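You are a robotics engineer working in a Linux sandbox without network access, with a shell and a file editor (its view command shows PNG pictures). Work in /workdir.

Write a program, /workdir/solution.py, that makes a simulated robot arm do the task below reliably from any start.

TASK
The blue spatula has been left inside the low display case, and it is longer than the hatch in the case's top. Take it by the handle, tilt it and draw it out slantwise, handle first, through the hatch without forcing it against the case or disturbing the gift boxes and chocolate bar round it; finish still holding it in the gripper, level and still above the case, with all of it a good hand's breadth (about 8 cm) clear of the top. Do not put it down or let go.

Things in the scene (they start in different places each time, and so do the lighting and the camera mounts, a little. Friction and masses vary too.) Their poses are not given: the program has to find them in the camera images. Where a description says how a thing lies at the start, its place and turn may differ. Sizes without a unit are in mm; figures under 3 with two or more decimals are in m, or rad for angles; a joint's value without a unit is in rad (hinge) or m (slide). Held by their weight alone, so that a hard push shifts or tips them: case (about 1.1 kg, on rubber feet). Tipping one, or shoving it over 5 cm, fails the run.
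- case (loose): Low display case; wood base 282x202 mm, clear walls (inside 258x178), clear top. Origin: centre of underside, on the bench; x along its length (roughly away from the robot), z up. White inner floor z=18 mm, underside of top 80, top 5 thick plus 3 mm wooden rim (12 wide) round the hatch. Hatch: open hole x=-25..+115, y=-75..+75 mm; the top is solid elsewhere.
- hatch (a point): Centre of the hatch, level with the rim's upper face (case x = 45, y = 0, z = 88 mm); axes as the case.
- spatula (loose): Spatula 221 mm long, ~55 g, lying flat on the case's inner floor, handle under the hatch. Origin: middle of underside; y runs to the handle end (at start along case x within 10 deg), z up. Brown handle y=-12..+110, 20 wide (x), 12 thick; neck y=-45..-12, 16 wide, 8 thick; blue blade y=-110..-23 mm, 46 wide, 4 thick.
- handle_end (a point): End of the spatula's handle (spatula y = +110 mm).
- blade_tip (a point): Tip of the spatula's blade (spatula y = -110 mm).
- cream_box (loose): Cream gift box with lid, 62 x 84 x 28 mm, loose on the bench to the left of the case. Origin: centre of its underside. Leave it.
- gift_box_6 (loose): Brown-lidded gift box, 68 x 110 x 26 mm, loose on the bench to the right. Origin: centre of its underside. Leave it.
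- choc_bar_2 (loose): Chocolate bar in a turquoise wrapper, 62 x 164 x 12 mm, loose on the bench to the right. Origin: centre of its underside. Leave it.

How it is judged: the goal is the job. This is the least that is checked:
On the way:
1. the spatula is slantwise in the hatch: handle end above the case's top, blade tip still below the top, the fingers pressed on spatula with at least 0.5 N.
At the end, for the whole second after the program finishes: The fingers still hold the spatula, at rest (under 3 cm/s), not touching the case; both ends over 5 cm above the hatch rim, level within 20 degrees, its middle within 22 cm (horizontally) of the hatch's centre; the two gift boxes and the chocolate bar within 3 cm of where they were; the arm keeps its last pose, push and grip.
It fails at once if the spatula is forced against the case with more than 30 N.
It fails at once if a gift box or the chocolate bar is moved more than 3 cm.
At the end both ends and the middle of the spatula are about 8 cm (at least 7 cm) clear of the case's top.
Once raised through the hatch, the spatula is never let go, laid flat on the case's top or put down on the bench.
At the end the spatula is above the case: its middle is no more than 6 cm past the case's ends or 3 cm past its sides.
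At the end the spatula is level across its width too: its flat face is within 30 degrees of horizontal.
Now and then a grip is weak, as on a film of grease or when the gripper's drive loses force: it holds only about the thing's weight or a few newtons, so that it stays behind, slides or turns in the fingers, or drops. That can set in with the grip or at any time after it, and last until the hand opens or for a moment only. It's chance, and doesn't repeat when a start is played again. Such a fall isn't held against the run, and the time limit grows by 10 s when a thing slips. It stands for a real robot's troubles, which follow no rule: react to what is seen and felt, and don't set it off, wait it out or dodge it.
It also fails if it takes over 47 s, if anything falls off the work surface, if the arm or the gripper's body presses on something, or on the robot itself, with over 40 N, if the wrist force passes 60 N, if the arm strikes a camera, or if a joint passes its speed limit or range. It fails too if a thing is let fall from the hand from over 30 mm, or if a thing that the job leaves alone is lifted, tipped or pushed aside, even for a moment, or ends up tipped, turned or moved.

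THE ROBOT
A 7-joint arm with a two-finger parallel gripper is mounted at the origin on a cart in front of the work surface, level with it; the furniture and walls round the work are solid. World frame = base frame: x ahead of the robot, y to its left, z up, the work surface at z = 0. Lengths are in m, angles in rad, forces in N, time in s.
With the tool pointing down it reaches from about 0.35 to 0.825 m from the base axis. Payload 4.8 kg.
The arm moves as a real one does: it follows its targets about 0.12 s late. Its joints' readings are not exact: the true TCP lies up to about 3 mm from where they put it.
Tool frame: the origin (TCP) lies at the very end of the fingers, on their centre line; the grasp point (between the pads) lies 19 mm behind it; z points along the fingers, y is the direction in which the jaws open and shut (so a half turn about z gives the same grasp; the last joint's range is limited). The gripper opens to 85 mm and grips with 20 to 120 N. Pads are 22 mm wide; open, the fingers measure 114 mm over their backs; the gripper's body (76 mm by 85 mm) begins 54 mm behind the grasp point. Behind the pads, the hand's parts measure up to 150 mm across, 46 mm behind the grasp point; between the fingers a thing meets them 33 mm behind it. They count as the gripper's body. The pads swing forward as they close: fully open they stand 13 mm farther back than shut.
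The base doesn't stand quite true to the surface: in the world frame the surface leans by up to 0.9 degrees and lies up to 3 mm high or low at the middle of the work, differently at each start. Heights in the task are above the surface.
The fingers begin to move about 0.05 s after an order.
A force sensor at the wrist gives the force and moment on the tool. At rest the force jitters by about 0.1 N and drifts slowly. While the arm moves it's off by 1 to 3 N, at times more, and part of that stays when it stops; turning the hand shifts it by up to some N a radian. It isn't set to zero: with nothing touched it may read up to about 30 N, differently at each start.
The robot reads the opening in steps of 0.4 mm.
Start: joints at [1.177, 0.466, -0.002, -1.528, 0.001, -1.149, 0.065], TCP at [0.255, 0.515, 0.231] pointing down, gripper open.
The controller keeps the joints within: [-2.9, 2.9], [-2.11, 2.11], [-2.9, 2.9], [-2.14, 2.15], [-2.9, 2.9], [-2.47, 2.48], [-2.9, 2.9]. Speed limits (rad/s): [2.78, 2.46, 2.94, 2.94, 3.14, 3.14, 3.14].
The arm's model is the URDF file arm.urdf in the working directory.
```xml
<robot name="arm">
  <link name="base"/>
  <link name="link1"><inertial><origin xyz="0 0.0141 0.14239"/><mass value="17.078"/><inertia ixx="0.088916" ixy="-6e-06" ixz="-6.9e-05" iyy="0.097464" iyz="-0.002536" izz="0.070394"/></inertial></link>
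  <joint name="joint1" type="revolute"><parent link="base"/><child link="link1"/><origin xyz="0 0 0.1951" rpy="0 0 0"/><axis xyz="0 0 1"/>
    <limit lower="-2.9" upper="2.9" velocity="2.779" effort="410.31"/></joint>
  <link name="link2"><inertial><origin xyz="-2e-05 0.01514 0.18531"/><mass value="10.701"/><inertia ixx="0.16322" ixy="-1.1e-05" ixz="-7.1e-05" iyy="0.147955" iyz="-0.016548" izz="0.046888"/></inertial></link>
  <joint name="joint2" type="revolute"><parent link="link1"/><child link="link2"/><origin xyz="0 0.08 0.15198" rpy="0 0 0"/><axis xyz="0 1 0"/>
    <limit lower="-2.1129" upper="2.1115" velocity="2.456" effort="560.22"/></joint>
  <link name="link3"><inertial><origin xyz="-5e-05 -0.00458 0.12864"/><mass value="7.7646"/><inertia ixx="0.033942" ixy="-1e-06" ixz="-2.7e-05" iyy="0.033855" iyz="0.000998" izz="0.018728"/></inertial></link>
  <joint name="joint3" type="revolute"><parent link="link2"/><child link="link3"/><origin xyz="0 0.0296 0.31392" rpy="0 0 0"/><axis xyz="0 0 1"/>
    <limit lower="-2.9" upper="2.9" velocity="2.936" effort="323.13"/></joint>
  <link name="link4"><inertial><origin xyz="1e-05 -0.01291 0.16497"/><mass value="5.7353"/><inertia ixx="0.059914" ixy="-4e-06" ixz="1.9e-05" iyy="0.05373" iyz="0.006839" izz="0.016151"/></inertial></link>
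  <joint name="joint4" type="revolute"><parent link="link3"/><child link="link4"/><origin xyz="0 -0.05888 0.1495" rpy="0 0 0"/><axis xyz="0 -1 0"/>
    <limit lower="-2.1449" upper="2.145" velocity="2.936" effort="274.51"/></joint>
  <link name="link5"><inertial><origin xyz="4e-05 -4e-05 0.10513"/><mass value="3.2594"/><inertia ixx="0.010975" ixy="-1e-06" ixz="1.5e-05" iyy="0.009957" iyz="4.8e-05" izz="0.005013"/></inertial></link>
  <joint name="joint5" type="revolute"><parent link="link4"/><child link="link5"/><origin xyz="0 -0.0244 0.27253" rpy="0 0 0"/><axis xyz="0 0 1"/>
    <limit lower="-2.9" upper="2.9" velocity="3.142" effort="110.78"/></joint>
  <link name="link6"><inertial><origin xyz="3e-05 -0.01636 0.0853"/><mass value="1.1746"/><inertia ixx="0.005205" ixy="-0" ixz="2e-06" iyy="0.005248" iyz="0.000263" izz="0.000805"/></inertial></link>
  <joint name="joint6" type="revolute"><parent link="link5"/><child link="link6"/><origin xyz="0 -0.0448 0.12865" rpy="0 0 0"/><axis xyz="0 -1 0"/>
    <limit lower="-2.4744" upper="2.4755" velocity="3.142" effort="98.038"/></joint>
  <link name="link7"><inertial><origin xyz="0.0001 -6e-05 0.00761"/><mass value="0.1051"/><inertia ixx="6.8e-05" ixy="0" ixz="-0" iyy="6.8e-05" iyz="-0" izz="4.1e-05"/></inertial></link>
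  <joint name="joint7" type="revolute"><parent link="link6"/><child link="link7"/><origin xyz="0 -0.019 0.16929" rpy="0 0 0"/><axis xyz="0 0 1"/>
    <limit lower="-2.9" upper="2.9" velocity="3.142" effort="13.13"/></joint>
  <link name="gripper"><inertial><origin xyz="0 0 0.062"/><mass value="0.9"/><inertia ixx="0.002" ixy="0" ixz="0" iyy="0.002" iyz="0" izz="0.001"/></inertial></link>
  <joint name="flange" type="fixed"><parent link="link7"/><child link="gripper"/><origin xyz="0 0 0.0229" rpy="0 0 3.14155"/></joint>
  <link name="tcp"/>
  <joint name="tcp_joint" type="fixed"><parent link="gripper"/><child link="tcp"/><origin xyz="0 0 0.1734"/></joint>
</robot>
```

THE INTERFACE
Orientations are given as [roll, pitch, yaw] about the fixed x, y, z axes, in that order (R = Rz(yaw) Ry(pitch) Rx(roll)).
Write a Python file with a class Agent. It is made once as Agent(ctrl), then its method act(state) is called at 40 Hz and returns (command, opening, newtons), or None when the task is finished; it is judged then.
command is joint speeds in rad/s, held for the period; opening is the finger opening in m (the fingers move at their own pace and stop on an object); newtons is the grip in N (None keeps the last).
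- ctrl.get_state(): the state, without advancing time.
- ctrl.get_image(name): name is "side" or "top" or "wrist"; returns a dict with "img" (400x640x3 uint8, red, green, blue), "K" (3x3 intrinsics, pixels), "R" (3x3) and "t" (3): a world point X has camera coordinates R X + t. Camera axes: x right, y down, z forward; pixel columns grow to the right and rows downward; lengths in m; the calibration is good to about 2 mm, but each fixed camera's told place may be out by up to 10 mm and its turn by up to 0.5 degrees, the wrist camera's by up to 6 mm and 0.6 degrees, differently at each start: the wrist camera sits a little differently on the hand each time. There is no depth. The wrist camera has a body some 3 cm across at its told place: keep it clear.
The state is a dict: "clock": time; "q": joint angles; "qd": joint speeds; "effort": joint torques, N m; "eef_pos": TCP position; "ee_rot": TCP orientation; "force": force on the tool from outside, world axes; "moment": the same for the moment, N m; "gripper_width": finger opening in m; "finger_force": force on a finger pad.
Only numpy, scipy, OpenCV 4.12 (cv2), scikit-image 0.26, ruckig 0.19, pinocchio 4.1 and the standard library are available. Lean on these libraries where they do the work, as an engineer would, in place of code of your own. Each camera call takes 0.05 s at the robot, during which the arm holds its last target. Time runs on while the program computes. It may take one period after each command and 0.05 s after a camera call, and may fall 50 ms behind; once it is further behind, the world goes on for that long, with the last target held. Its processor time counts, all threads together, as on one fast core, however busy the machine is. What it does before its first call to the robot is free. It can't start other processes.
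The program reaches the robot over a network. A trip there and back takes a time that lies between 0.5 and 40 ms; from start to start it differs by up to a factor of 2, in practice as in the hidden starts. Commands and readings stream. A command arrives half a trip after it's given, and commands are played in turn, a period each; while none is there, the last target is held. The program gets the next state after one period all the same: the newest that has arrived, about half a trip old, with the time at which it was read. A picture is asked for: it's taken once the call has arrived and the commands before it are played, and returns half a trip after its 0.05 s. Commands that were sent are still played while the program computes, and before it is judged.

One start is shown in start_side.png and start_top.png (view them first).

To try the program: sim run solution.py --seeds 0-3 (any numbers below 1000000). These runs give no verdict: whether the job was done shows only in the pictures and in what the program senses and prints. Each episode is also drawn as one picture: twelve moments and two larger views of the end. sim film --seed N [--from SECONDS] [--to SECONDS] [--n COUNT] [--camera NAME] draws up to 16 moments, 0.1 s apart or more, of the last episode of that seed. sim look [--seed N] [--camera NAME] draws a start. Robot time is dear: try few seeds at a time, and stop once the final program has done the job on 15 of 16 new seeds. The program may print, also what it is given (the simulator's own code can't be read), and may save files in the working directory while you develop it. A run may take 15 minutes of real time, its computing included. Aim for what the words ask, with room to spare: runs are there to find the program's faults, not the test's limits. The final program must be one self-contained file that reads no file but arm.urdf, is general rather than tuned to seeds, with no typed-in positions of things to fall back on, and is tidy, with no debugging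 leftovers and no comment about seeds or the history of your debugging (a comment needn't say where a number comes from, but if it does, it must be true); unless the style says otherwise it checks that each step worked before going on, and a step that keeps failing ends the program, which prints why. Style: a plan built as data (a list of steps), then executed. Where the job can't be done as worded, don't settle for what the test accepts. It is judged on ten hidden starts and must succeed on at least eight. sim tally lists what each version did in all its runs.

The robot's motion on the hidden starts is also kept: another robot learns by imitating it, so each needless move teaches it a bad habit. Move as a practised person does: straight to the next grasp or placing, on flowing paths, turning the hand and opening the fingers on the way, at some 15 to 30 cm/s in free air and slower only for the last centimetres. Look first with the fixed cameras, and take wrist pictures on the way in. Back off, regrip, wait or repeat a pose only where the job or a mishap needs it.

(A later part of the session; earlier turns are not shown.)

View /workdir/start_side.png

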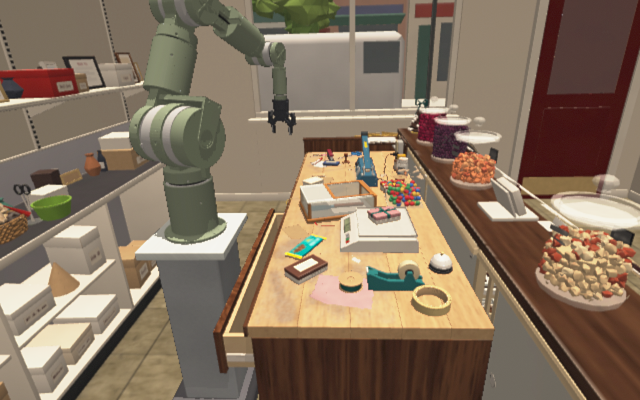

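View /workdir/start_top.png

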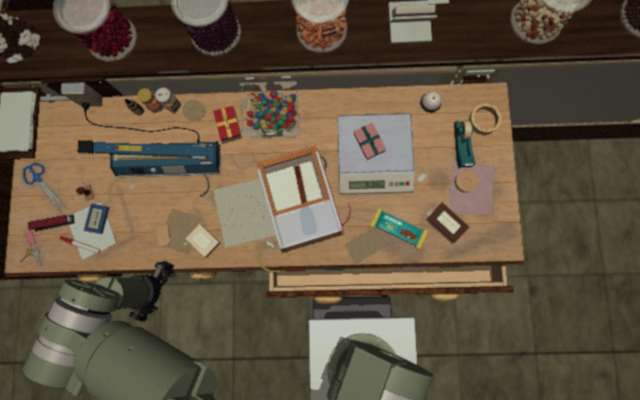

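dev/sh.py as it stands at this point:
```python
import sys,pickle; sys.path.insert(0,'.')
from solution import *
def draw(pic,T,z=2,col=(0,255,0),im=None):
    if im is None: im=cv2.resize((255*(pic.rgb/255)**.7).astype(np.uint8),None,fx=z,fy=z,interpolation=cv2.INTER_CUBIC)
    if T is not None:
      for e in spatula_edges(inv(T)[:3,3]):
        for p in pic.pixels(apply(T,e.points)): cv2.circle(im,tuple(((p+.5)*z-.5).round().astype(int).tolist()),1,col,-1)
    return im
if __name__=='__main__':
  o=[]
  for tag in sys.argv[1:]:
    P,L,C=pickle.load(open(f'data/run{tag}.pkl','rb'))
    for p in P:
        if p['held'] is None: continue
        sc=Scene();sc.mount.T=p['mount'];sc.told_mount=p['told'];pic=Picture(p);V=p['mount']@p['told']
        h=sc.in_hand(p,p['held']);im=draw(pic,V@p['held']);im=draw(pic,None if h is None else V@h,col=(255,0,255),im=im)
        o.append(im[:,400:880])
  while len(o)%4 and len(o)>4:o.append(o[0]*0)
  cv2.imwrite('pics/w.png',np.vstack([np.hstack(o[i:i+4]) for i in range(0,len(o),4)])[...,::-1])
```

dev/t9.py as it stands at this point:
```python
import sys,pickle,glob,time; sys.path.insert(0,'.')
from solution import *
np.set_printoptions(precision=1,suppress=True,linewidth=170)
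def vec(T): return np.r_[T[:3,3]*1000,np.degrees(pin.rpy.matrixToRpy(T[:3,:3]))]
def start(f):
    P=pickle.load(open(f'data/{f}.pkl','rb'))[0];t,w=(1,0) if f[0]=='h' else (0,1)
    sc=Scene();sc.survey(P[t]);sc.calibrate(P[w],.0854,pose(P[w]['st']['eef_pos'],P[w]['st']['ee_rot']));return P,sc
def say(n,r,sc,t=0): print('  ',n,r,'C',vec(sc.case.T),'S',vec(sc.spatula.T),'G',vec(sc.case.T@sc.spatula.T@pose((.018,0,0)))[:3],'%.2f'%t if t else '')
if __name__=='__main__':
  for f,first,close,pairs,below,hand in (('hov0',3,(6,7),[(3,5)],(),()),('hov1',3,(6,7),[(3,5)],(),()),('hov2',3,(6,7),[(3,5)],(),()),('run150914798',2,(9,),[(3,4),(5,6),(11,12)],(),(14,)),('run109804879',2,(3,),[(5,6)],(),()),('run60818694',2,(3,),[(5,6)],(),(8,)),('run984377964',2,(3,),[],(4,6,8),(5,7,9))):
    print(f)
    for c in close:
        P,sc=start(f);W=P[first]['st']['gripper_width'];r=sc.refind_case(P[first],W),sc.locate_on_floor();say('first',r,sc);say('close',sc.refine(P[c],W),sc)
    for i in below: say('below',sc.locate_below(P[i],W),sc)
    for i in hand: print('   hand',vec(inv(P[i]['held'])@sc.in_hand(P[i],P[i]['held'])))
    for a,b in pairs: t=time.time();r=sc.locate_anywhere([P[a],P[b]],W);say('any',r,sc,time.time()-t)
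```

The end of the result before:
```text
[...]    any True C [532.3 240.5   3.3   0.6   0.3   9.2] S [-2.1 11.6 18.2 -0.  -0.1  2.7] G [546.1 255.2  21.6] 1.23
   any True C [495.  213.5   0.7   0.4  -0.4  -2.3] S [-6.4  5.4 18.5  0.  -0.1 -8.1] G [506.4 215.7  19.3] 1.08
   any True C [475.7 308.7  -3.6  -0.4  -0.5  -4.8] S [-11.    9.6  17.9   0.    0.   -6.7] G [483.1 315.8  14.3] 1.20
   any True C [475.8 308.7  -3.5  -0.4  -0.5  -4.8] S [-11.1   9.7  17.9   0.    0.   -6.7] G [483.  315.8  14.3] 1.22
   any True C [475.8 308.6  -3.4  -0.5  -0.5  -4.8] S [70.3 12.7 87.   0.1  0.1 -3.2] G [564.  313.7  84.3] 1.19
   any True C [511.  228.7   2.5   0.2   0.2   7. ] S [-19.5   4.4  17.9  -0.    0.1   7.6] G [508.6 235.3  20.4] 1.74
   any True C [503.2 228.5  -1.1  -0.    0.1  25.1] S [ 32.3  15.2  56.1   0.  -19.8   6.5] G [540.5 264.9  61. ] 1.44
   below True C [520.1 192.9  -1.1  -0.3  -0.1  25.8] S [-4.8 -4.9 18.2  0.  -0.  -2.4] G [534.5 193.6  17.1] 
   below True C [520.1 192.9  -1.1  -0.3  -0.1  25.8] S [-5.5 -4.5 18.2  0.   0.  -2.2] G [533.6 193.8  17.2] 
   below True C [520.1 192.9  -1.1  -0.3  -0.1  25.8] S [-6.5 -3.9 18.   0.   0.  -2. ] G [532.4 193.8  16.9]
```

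```bash
cd /workdir; python3 dev/sh.py 589342475 435041615; python3 -c "
import cv2;i=cv2.imread('pics/w.png');cv2.imwrite('pics/w.png',i[:800])"
```

View /workdir/pics/w.png

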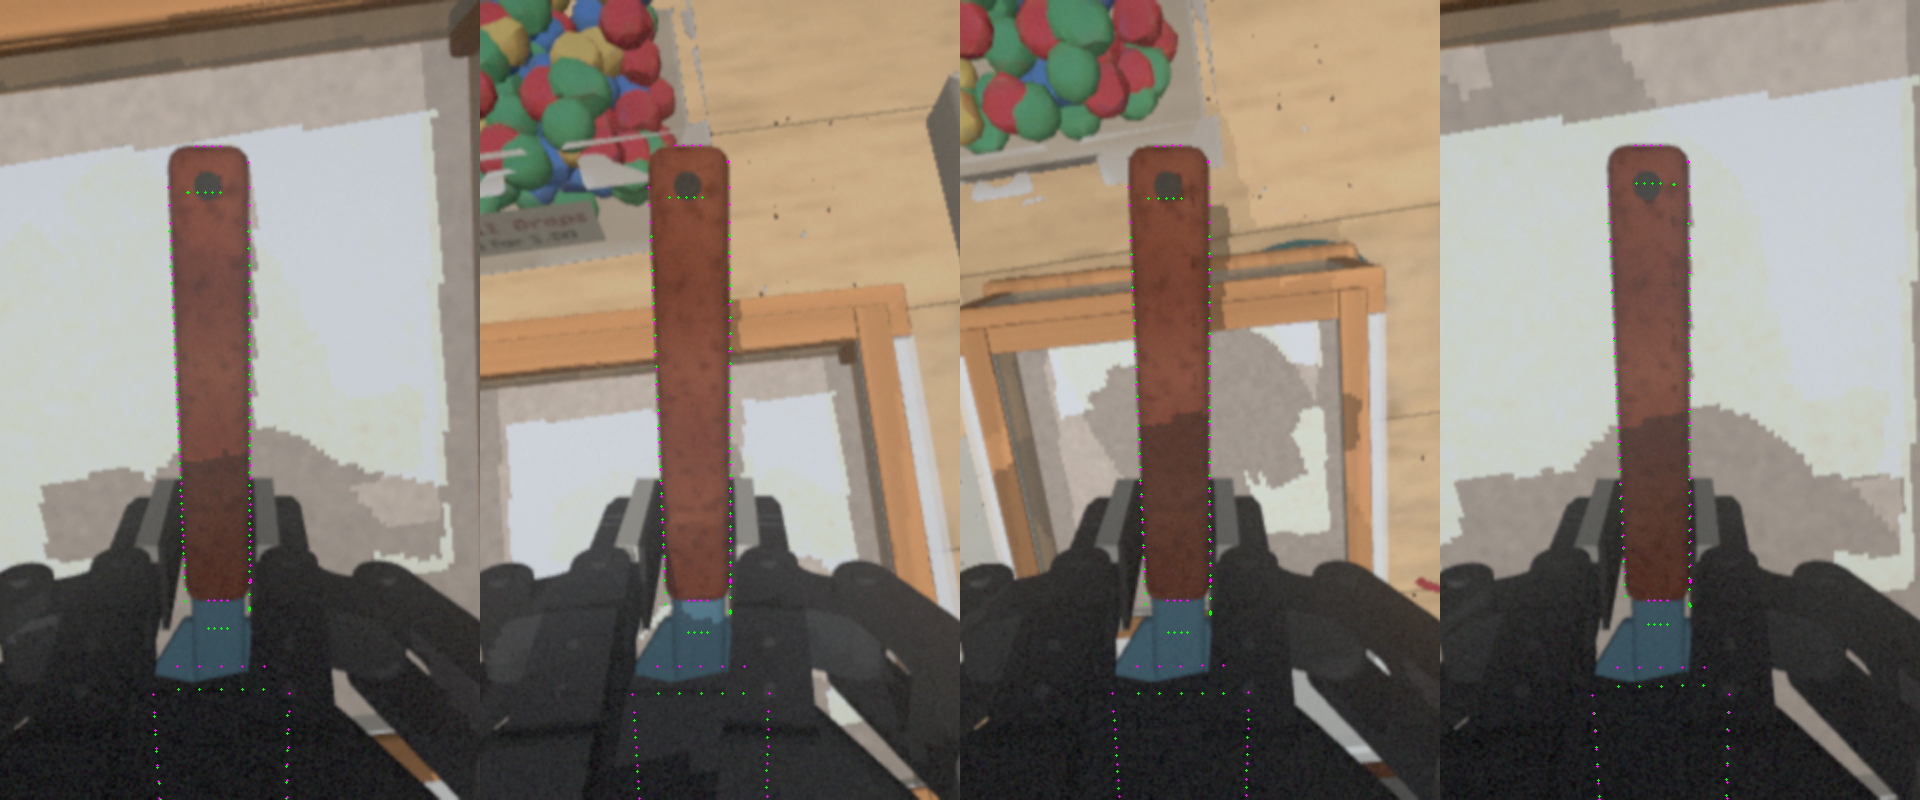

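```bash
cd /workdir; cat > dev/t12.py <<'E'
import sys;sys.path.insert(0,'dev')
from t9 import *
for f in ('run589342475','run435041615'):
    P,sc=start(f);r=sc.refind_case(P[2],.0379),sc.locate_on_floor();say('first',r,sc);say('close',sc.refine(P[3],.0379),sc)
E
python3 dev/t12.py; python3 -m pyflakes solution.py 2>/dev/null; sim run solution.py --seeds 100-107
```

```text
   first (np.True_, np.True_) C [526.7 211.5   2.6  -0.4   0.5  -2.7] S [-6.8 -3.1 18.   0.  -0.  -5.9] G [537.7 206.2  20.5] 
   close True C [527.2 212.1   2.5  -0.2   0.1  -2.8] S [-7.5 -3.1 18.  -0.   0.  -5.8] G [537.4 206.6  20.5] 
   first (np.True_, np.True_) C [526.7 211.5   2.6  -0.4   0.5  -2.7] S [-6.8 -3.1 18.   0.  -0.  -5.9] G [537.7 206.2  20.5] 
   close True C [527.2 212.    2.4  -0.2   0.1  -2.7] S [-7.4 -3.  18.  -0.   0.  -6. ] G [537.5 206.7  20.4] 
seed 100: ran (8.01 s)
  peaks (forces smoothed over 0.04 s; joint_speed as a share of its limit): {'wrist_N': 9.41, 'joint_speed': 0.44}
  printed:
    6.6 s: done, the spatula is held level above the case
seed 101: ran (7.94 s)
  peaks (forces smoothed over 0.04 s; joint_speed as a share of its limit): {'wrist_N': 8.74, 'joint_speed': 0.46}
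  printed:
    6.5 s: done, the spatula is held level above the case
seed 102: ran (7.97 s)
  peaks (forces smoothed over 0.04 s; joint_speed as a share of its limit): {'wrist_N': 8.57, 'joint_speed': 0.46}
  printed:
    6.6 s: done, the spatula is held level above the case
seed 103: ran (7.75 s)
  peaks (forces smoothed over 0.04 s; joint_speed as a share of its limit): {'wrist_N': 8.82, 'joint_speed': 0.44}
  printed:
    6.4 s: done, the spatula is held level above the case
seed 104: ran (7.64 s)
  peaks (forces smoothed over 0.04 s; joint_speed as a share of its limit): {'wrist_N': 8.42, 'joint_speed': 0.42}
  printed:
    6.2 s: done, the spatula is held level above the case
seed 105: ran (7.88 s)
  peaks (forces smoothed over 0.04 s; joint_speed as a share of its limit): {'wrist_N': 9.14, 'joint_speed': 0.46}
  printed:
    6.5 s: done, the spatula is held level above the case
seed 106: ran (7.72 s)
  peaks (forces smoothed over 0.04 s; joint_speed as a share of its limit): {'wrist_N': 8.88, 'joint_speed': 0.45}
  printed:
    6.3 s: done, the spatula is held level above the case
seed 107: ran (7.81 s)
  peaks (forces smoothed over 0.04 s; joint_speed as a share of its limit): {'wrist_N': 9.2, 'joint_speed': 0.44}
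  printed:
    6.4 s: done, the spatula is held level above the case
seed 100 drawn, picture: /workdir/pics/film_48_100.png
seed 101 drawn, picture: /workdir/pics/film_48_101.png
seed 102 drawn, picture: /workdir/pics/film_48_102.png
seed 103 drawn, picture: /workdir/pics/film_48_103.png
seed 104 drawn, picture: /workdir/pics/film_48_104.png
seed 105 drawn, picture: /workdir/pics/film_48_105.png
seed 106 drawn, picture: /workdir/pics/film_48_106.png
seed 107 drawn, picture: /workdir/pics/film_48_107.png
8 run
```

```bash
cd /workdir; sim run solution.py --seeds 108-115 | grep -v drawn; python3 - <<'E'
import cv2,glob,numpy as np
o=[]
for s in range(100,116):
    i=cv2.imread(glob.glob(f'pics/film_*_{s}.png')[0]);w=cv2.resize(i[675:,:600],(320,240));side=cv2.resize(i[450:675,900:][30:150,90:230],(160,240*120//140*160//240+0)) 
    side=cv2.resize(i[450:675,900:][35:140,120:190],(160,240));t=np.hstack([w,side]);cv2.putText(t,str(s),(5,40),0,.8,(0,255,255),2);o.append(t)
cv2.imwrite('pics/ends.png',np.vstack([np.hstack(o[k:k+4]) for k in range(0,16,4)]))
E
sim film --seed 103 --from 3.2 --to 6.6 --n 12 --camera side
```

View /workdir/pics/ends.png

```text
seed 108: ran (7.98 s)
  peaks (forces smoothed over 0.04 s; joint_speed as a share of its limit): {'wrist_N': 9.19, 'joint_speed': 0.45}
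  printed:
    6.6 s: done, the spatula is held level above the case
seed 109: ran (7.86 s)
  peaks (forces smoothed over 0.04 s; joint_speed as a share of its limit): {'wrist_N': 8.34, 'joint_speed': 0.44}
  printed:
    6.4 s: done, the spatula is held level above the case
seed 110: ran (7.76 s)
  peaks (forces smoothed over 0.04 s; joint_speed as a share of its limit): {'wrist_N': 9.17, 'joint_speed': 0.46}
  printed:
    6.3 s: done, the spatula is held level above the case
seed 111: ran (7.96 s)
  peaks (forces smoothed over 0.04 s; joint_speed as a share of its limit): {'wrist_N': 9.09, 'joint_speed': 0.43}
  printed:
    6.5 s: done, the spatula is held level above the case
seed 112: ran (7.96 s)
  peaks (forces smoothed over 0.04 s; joint_speed as a share of its limit): {'wrist_N': 9.48, 'joint_speed': 0.4}
  printed:
    6.5 s: done, the spatula is held level above the case
seed 113: ran (7.8 s)
  peaks (forces smoothed over 0.04 s; joint_speed as a share of its limit): {'wrist_N': 9.07, 'joint_speed': 0.45}
  printed:
    6.4 s: done, the spatula is held level above the case
seed 114: ran (7.8 s)
  peaks (forces smoothed over 0.04 s; joint_speed as a share of its limit): {'wrist_N': 9.36, 'joint_speed': 0.45}
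  printed:
    6.4 s: done, the spatula is held level above the case
seed 115: ran (9.85 s)
  peaks (forces smoothed over 0.04 s; joint_speed as a share of its limit): {'wrist_N': 9.26, 'joint_speed': 0.45}
  printed:
    3.9 s, move: the grip has gone weak
    4.1 s, settle: the spatula slid out of the fingers
    8.4 s: done, the spatula is held level above the case
8 run
picture: /workdir/pics/part_3_103.png
```

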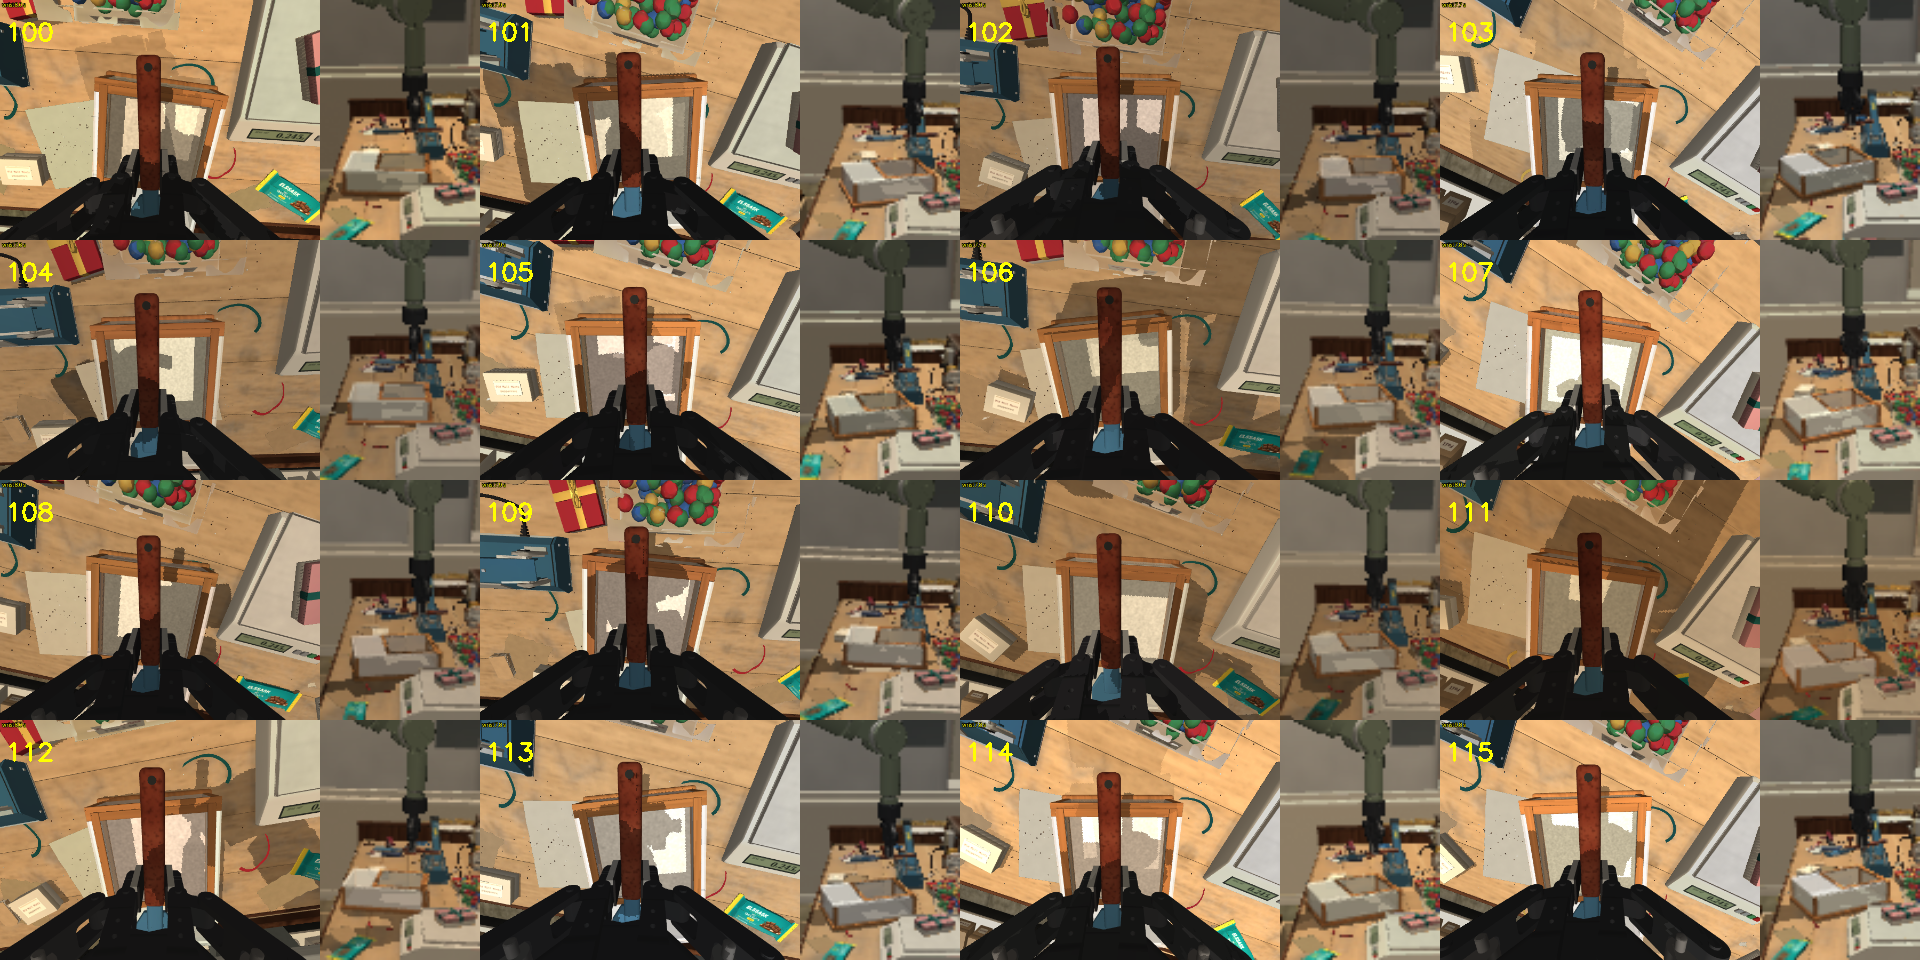

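```bash
cd /workdir; sim film --seed 115 --from 3.2 --to 8.6 --n 16 --camera wrist; cat > dev/t13.py <<'E'
import sys;sys.path.insert(0,'dev')
from t9 import *
sp=np.vstack([grid(np.linspace(-.012,.11,40),(-.01,.01),(0,.012)),grid(np.linspace(-.11,-.023,30),(-.023,.023),(0,.004))])
for v in ((32.3,15.2,56.1,0,-19.8,6.5),(70.3,12.7,87,0,0,-3.2),(7,-2.5,88,0,0,1.3),(28.5,1.8,62.8,0,-22.9,-166.7),(-19.5,4.4,18,0,0,7.6),(-5,3,18,0,0,0)):
    S=pose(np.array(v[:3])/1e3,np.radians(v[3:]));g,r,room=choose_grasp(S);pts=apply(S@g,hand_points(OPENING))
    print(vec(g),'hand clearance %.1f ground %.1f'%(clearance(pts)*1e3,height_above_ground(pts)*1e3),{k:[round(clearance(apply(T,sp))*1e3) for T in l] for k,l in way_out(S).items()})
E
python3 dev/t13.py; sim tally | tail -8; grep -n -i -E 'seed|debug|pickle|open\(' solution.py
```

View /workdir/pics/part_3_103.png

```text
picture: /workdir/pics/part_4_115.png
[ 18.    0.   -5.  180.   19.8   0. ] hand clearance 18.6 ground 40.8 {'lift': [8], 'tilt': [], 'draw': [14], 'rise': [17]}
[ 18.   0.  -5. 180.  -0.   0.] hand clearance 14.2 ground 65.3 {'lift': [10], 'tilt': [], 'draw': [], 'rise': [12]}
[ 18.   0.  -5. 180.  -0.   0.] hand clearance 38.4 ground 66.3 {'lift': [11], 'tilt': [], 'draw': [], 'rise': [12]}
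[ 18.    0.   -5.  180.   22.9   0. ] hand clearance 16.9 ground 48.5 {'lift': [-5], 'tilt': [], 'draw': [7], 'rise': [15]}
[ 24.   0.   2. 180.  -0.   0.] hand clearance 6.6 ground 3.3 {'lift': [-3], 'tilt': [12, 14], 'draw': [16, 13], 'rise': [17]}
[ 18.   0.   2. 180.  -0.   0.] hand clearance 10.0 ground 3.3 {'lift': [12], 'tilt': [13, 13], 'draw': [18, 16], 'rise': [19]}
version 14, dev/run.py: 1 runs, on seeds 11; peak wrist force 10 N, highest fall 74 mm, largest shift of a thing to be left alone 0 mm
version 15, dev/run.py: 4 runs, on seeds 11-14; peak wrist force 10 N, highest fall 0 mm, largest shift of a thing to be left alone 0 mm
version 16, dev/run.py: 1 runs, on seeds 15; peak wrist force 9 N, highest fall 2 mm, largest shift of a thing to be left alone 0 mm
version 17, dev/run.py: 1 runs, on seeds 16; peak wrist force 8 N, highest fall 11 mm, largest shift of a thing to be left alone 0 mm
version 18, dev/run.py: 1 runs, on seeds 15; peak wrist force 16 N, highest fall 0 mm, largest shift of a thing to be left alone 0 mm
version 19, dev/run.py: 1 runs, on seeds 15; peak wrist force 29 N, highest fall 21 mm, largest shift of a thing to be left alone 0 mm
version 20, dev/run.py: 1 runs, on seeds 17; peak wrist force 9 N, highest fall 10 mm, largest shift of a thing to be left alone 0 mm
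version 21, solution.py as it stands: 16 runs, on seeds 100-115; peak wrist force 10 N, highest fall 0 mm, largest shift of a thing to be left alone 0 mm
```

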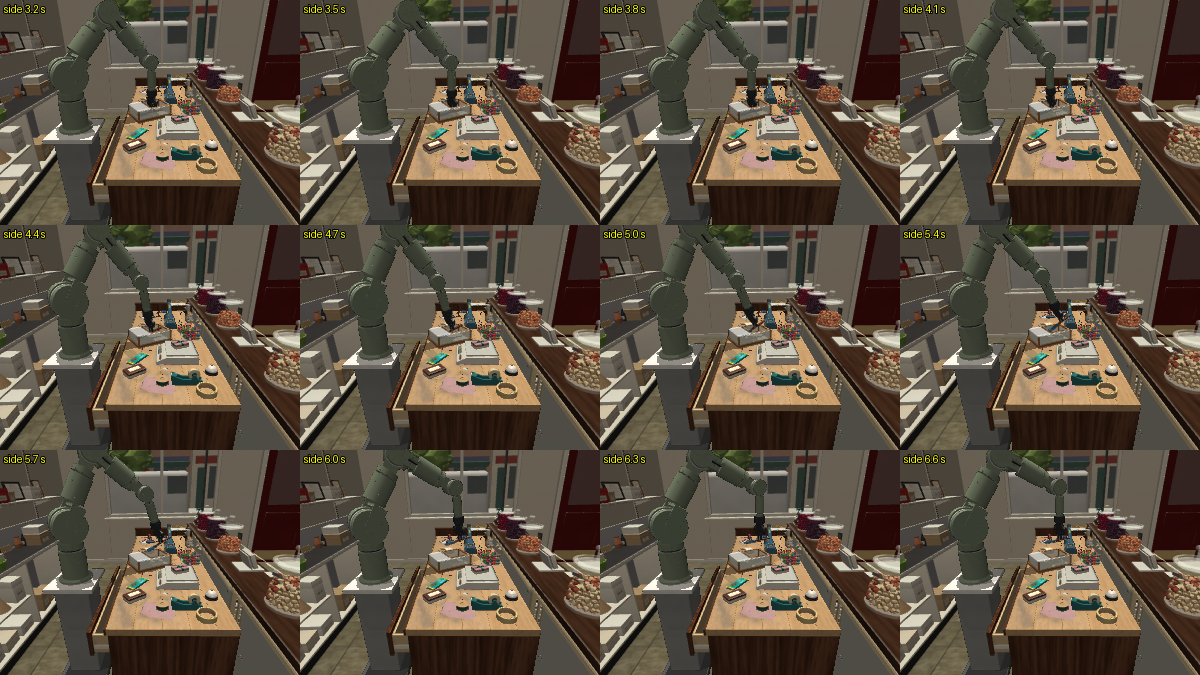

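View /workdir/pics/part_4_115.png

```bash
cd /workdir; sim tally | cut -c1-170
```

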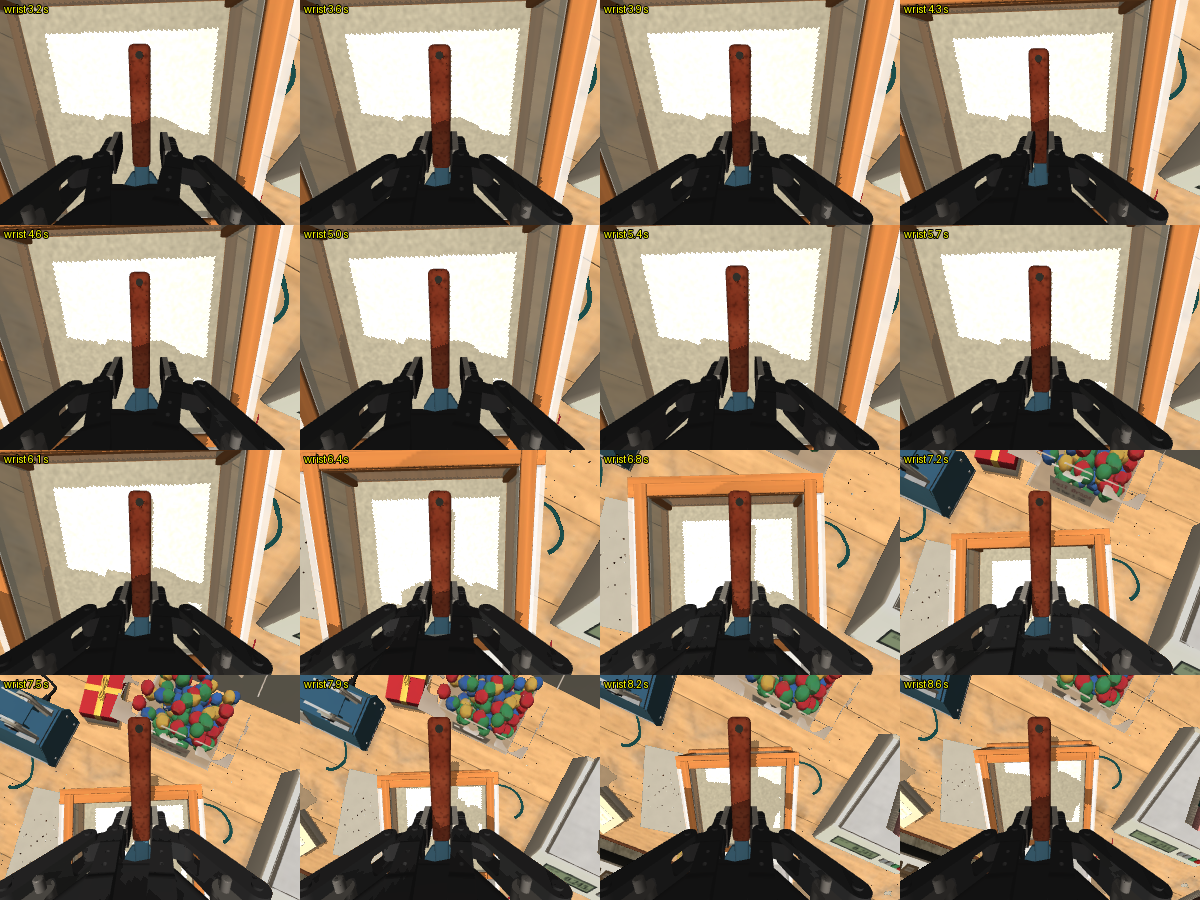

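```text
versions 1-9: 26 runs
version 10, dev/run2.py: 1 runs, on seeds 0; peak wrist force 0 N, highest fall 0 mm, largest shift of a thing to be left alone 0 mm
version 11, dev/run.py: 1 runs, on seeds 8; peak wrist force 45 N, highest fall 2 mm, largest shift of a thing to be left alone 0 mm
version 12, dev/run.py: 1 runs, on seeds 9; peak wrist force 10 N, highest fall 14 mm, largest shift of a thing to be left alone 0 mm
version 13, dev/run.py: 1 runs, on seeds 10; peak wrist force 9 N, highest fall 33 mm, largest shift of a thing to be left alone 0 mm
version 14, dev/run.py: 1 runs, on seeds 11; peak wrist force 10 N, highest fall 74 mm, largest shift of a thing to be left alone 0 mm
version 15, dev/run.py: 4 runs, on seeds 11-14; peak wrist force 10 N, highest fall 0 mm, largest shift of a thing to be left alone 0 mm
version 16, dev/run.py: 1 runs, on seeds 15; peak wrist force 9 N, highest fall 2 mm, largest shift of a thing to be left alone 0 mm
version 17, dev/run.py: 1 runs, on seeds 16; peak wrist force 8 N, highest fall 11 mm, largest shift of a thing to be left alone 0 mm
version 18, dev/run.py: 1 runs, on seeds 15; peak wrist force 16 N, highest fall 0 mm, largest shift of a thing to be left alone 0 mm
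version 19, dev/run.py: 1 runs, on seeds 15; peak wrist force 29 N, highest fall 21 mm, largest shift of a thing to be left alone 0 mm
version 20, dev/run.py: 1 runs, on seeds 17; peak wrist force 9 N, highest fall 10 mm, largest shift of a thing to be left alone 0 mm
version 21, solution.py as it stands: 16 runs, on seeds 100-115; peak wrist force 10 N, highest fall 0 mm, largest shift of a thing to be left alone 0 mm
```

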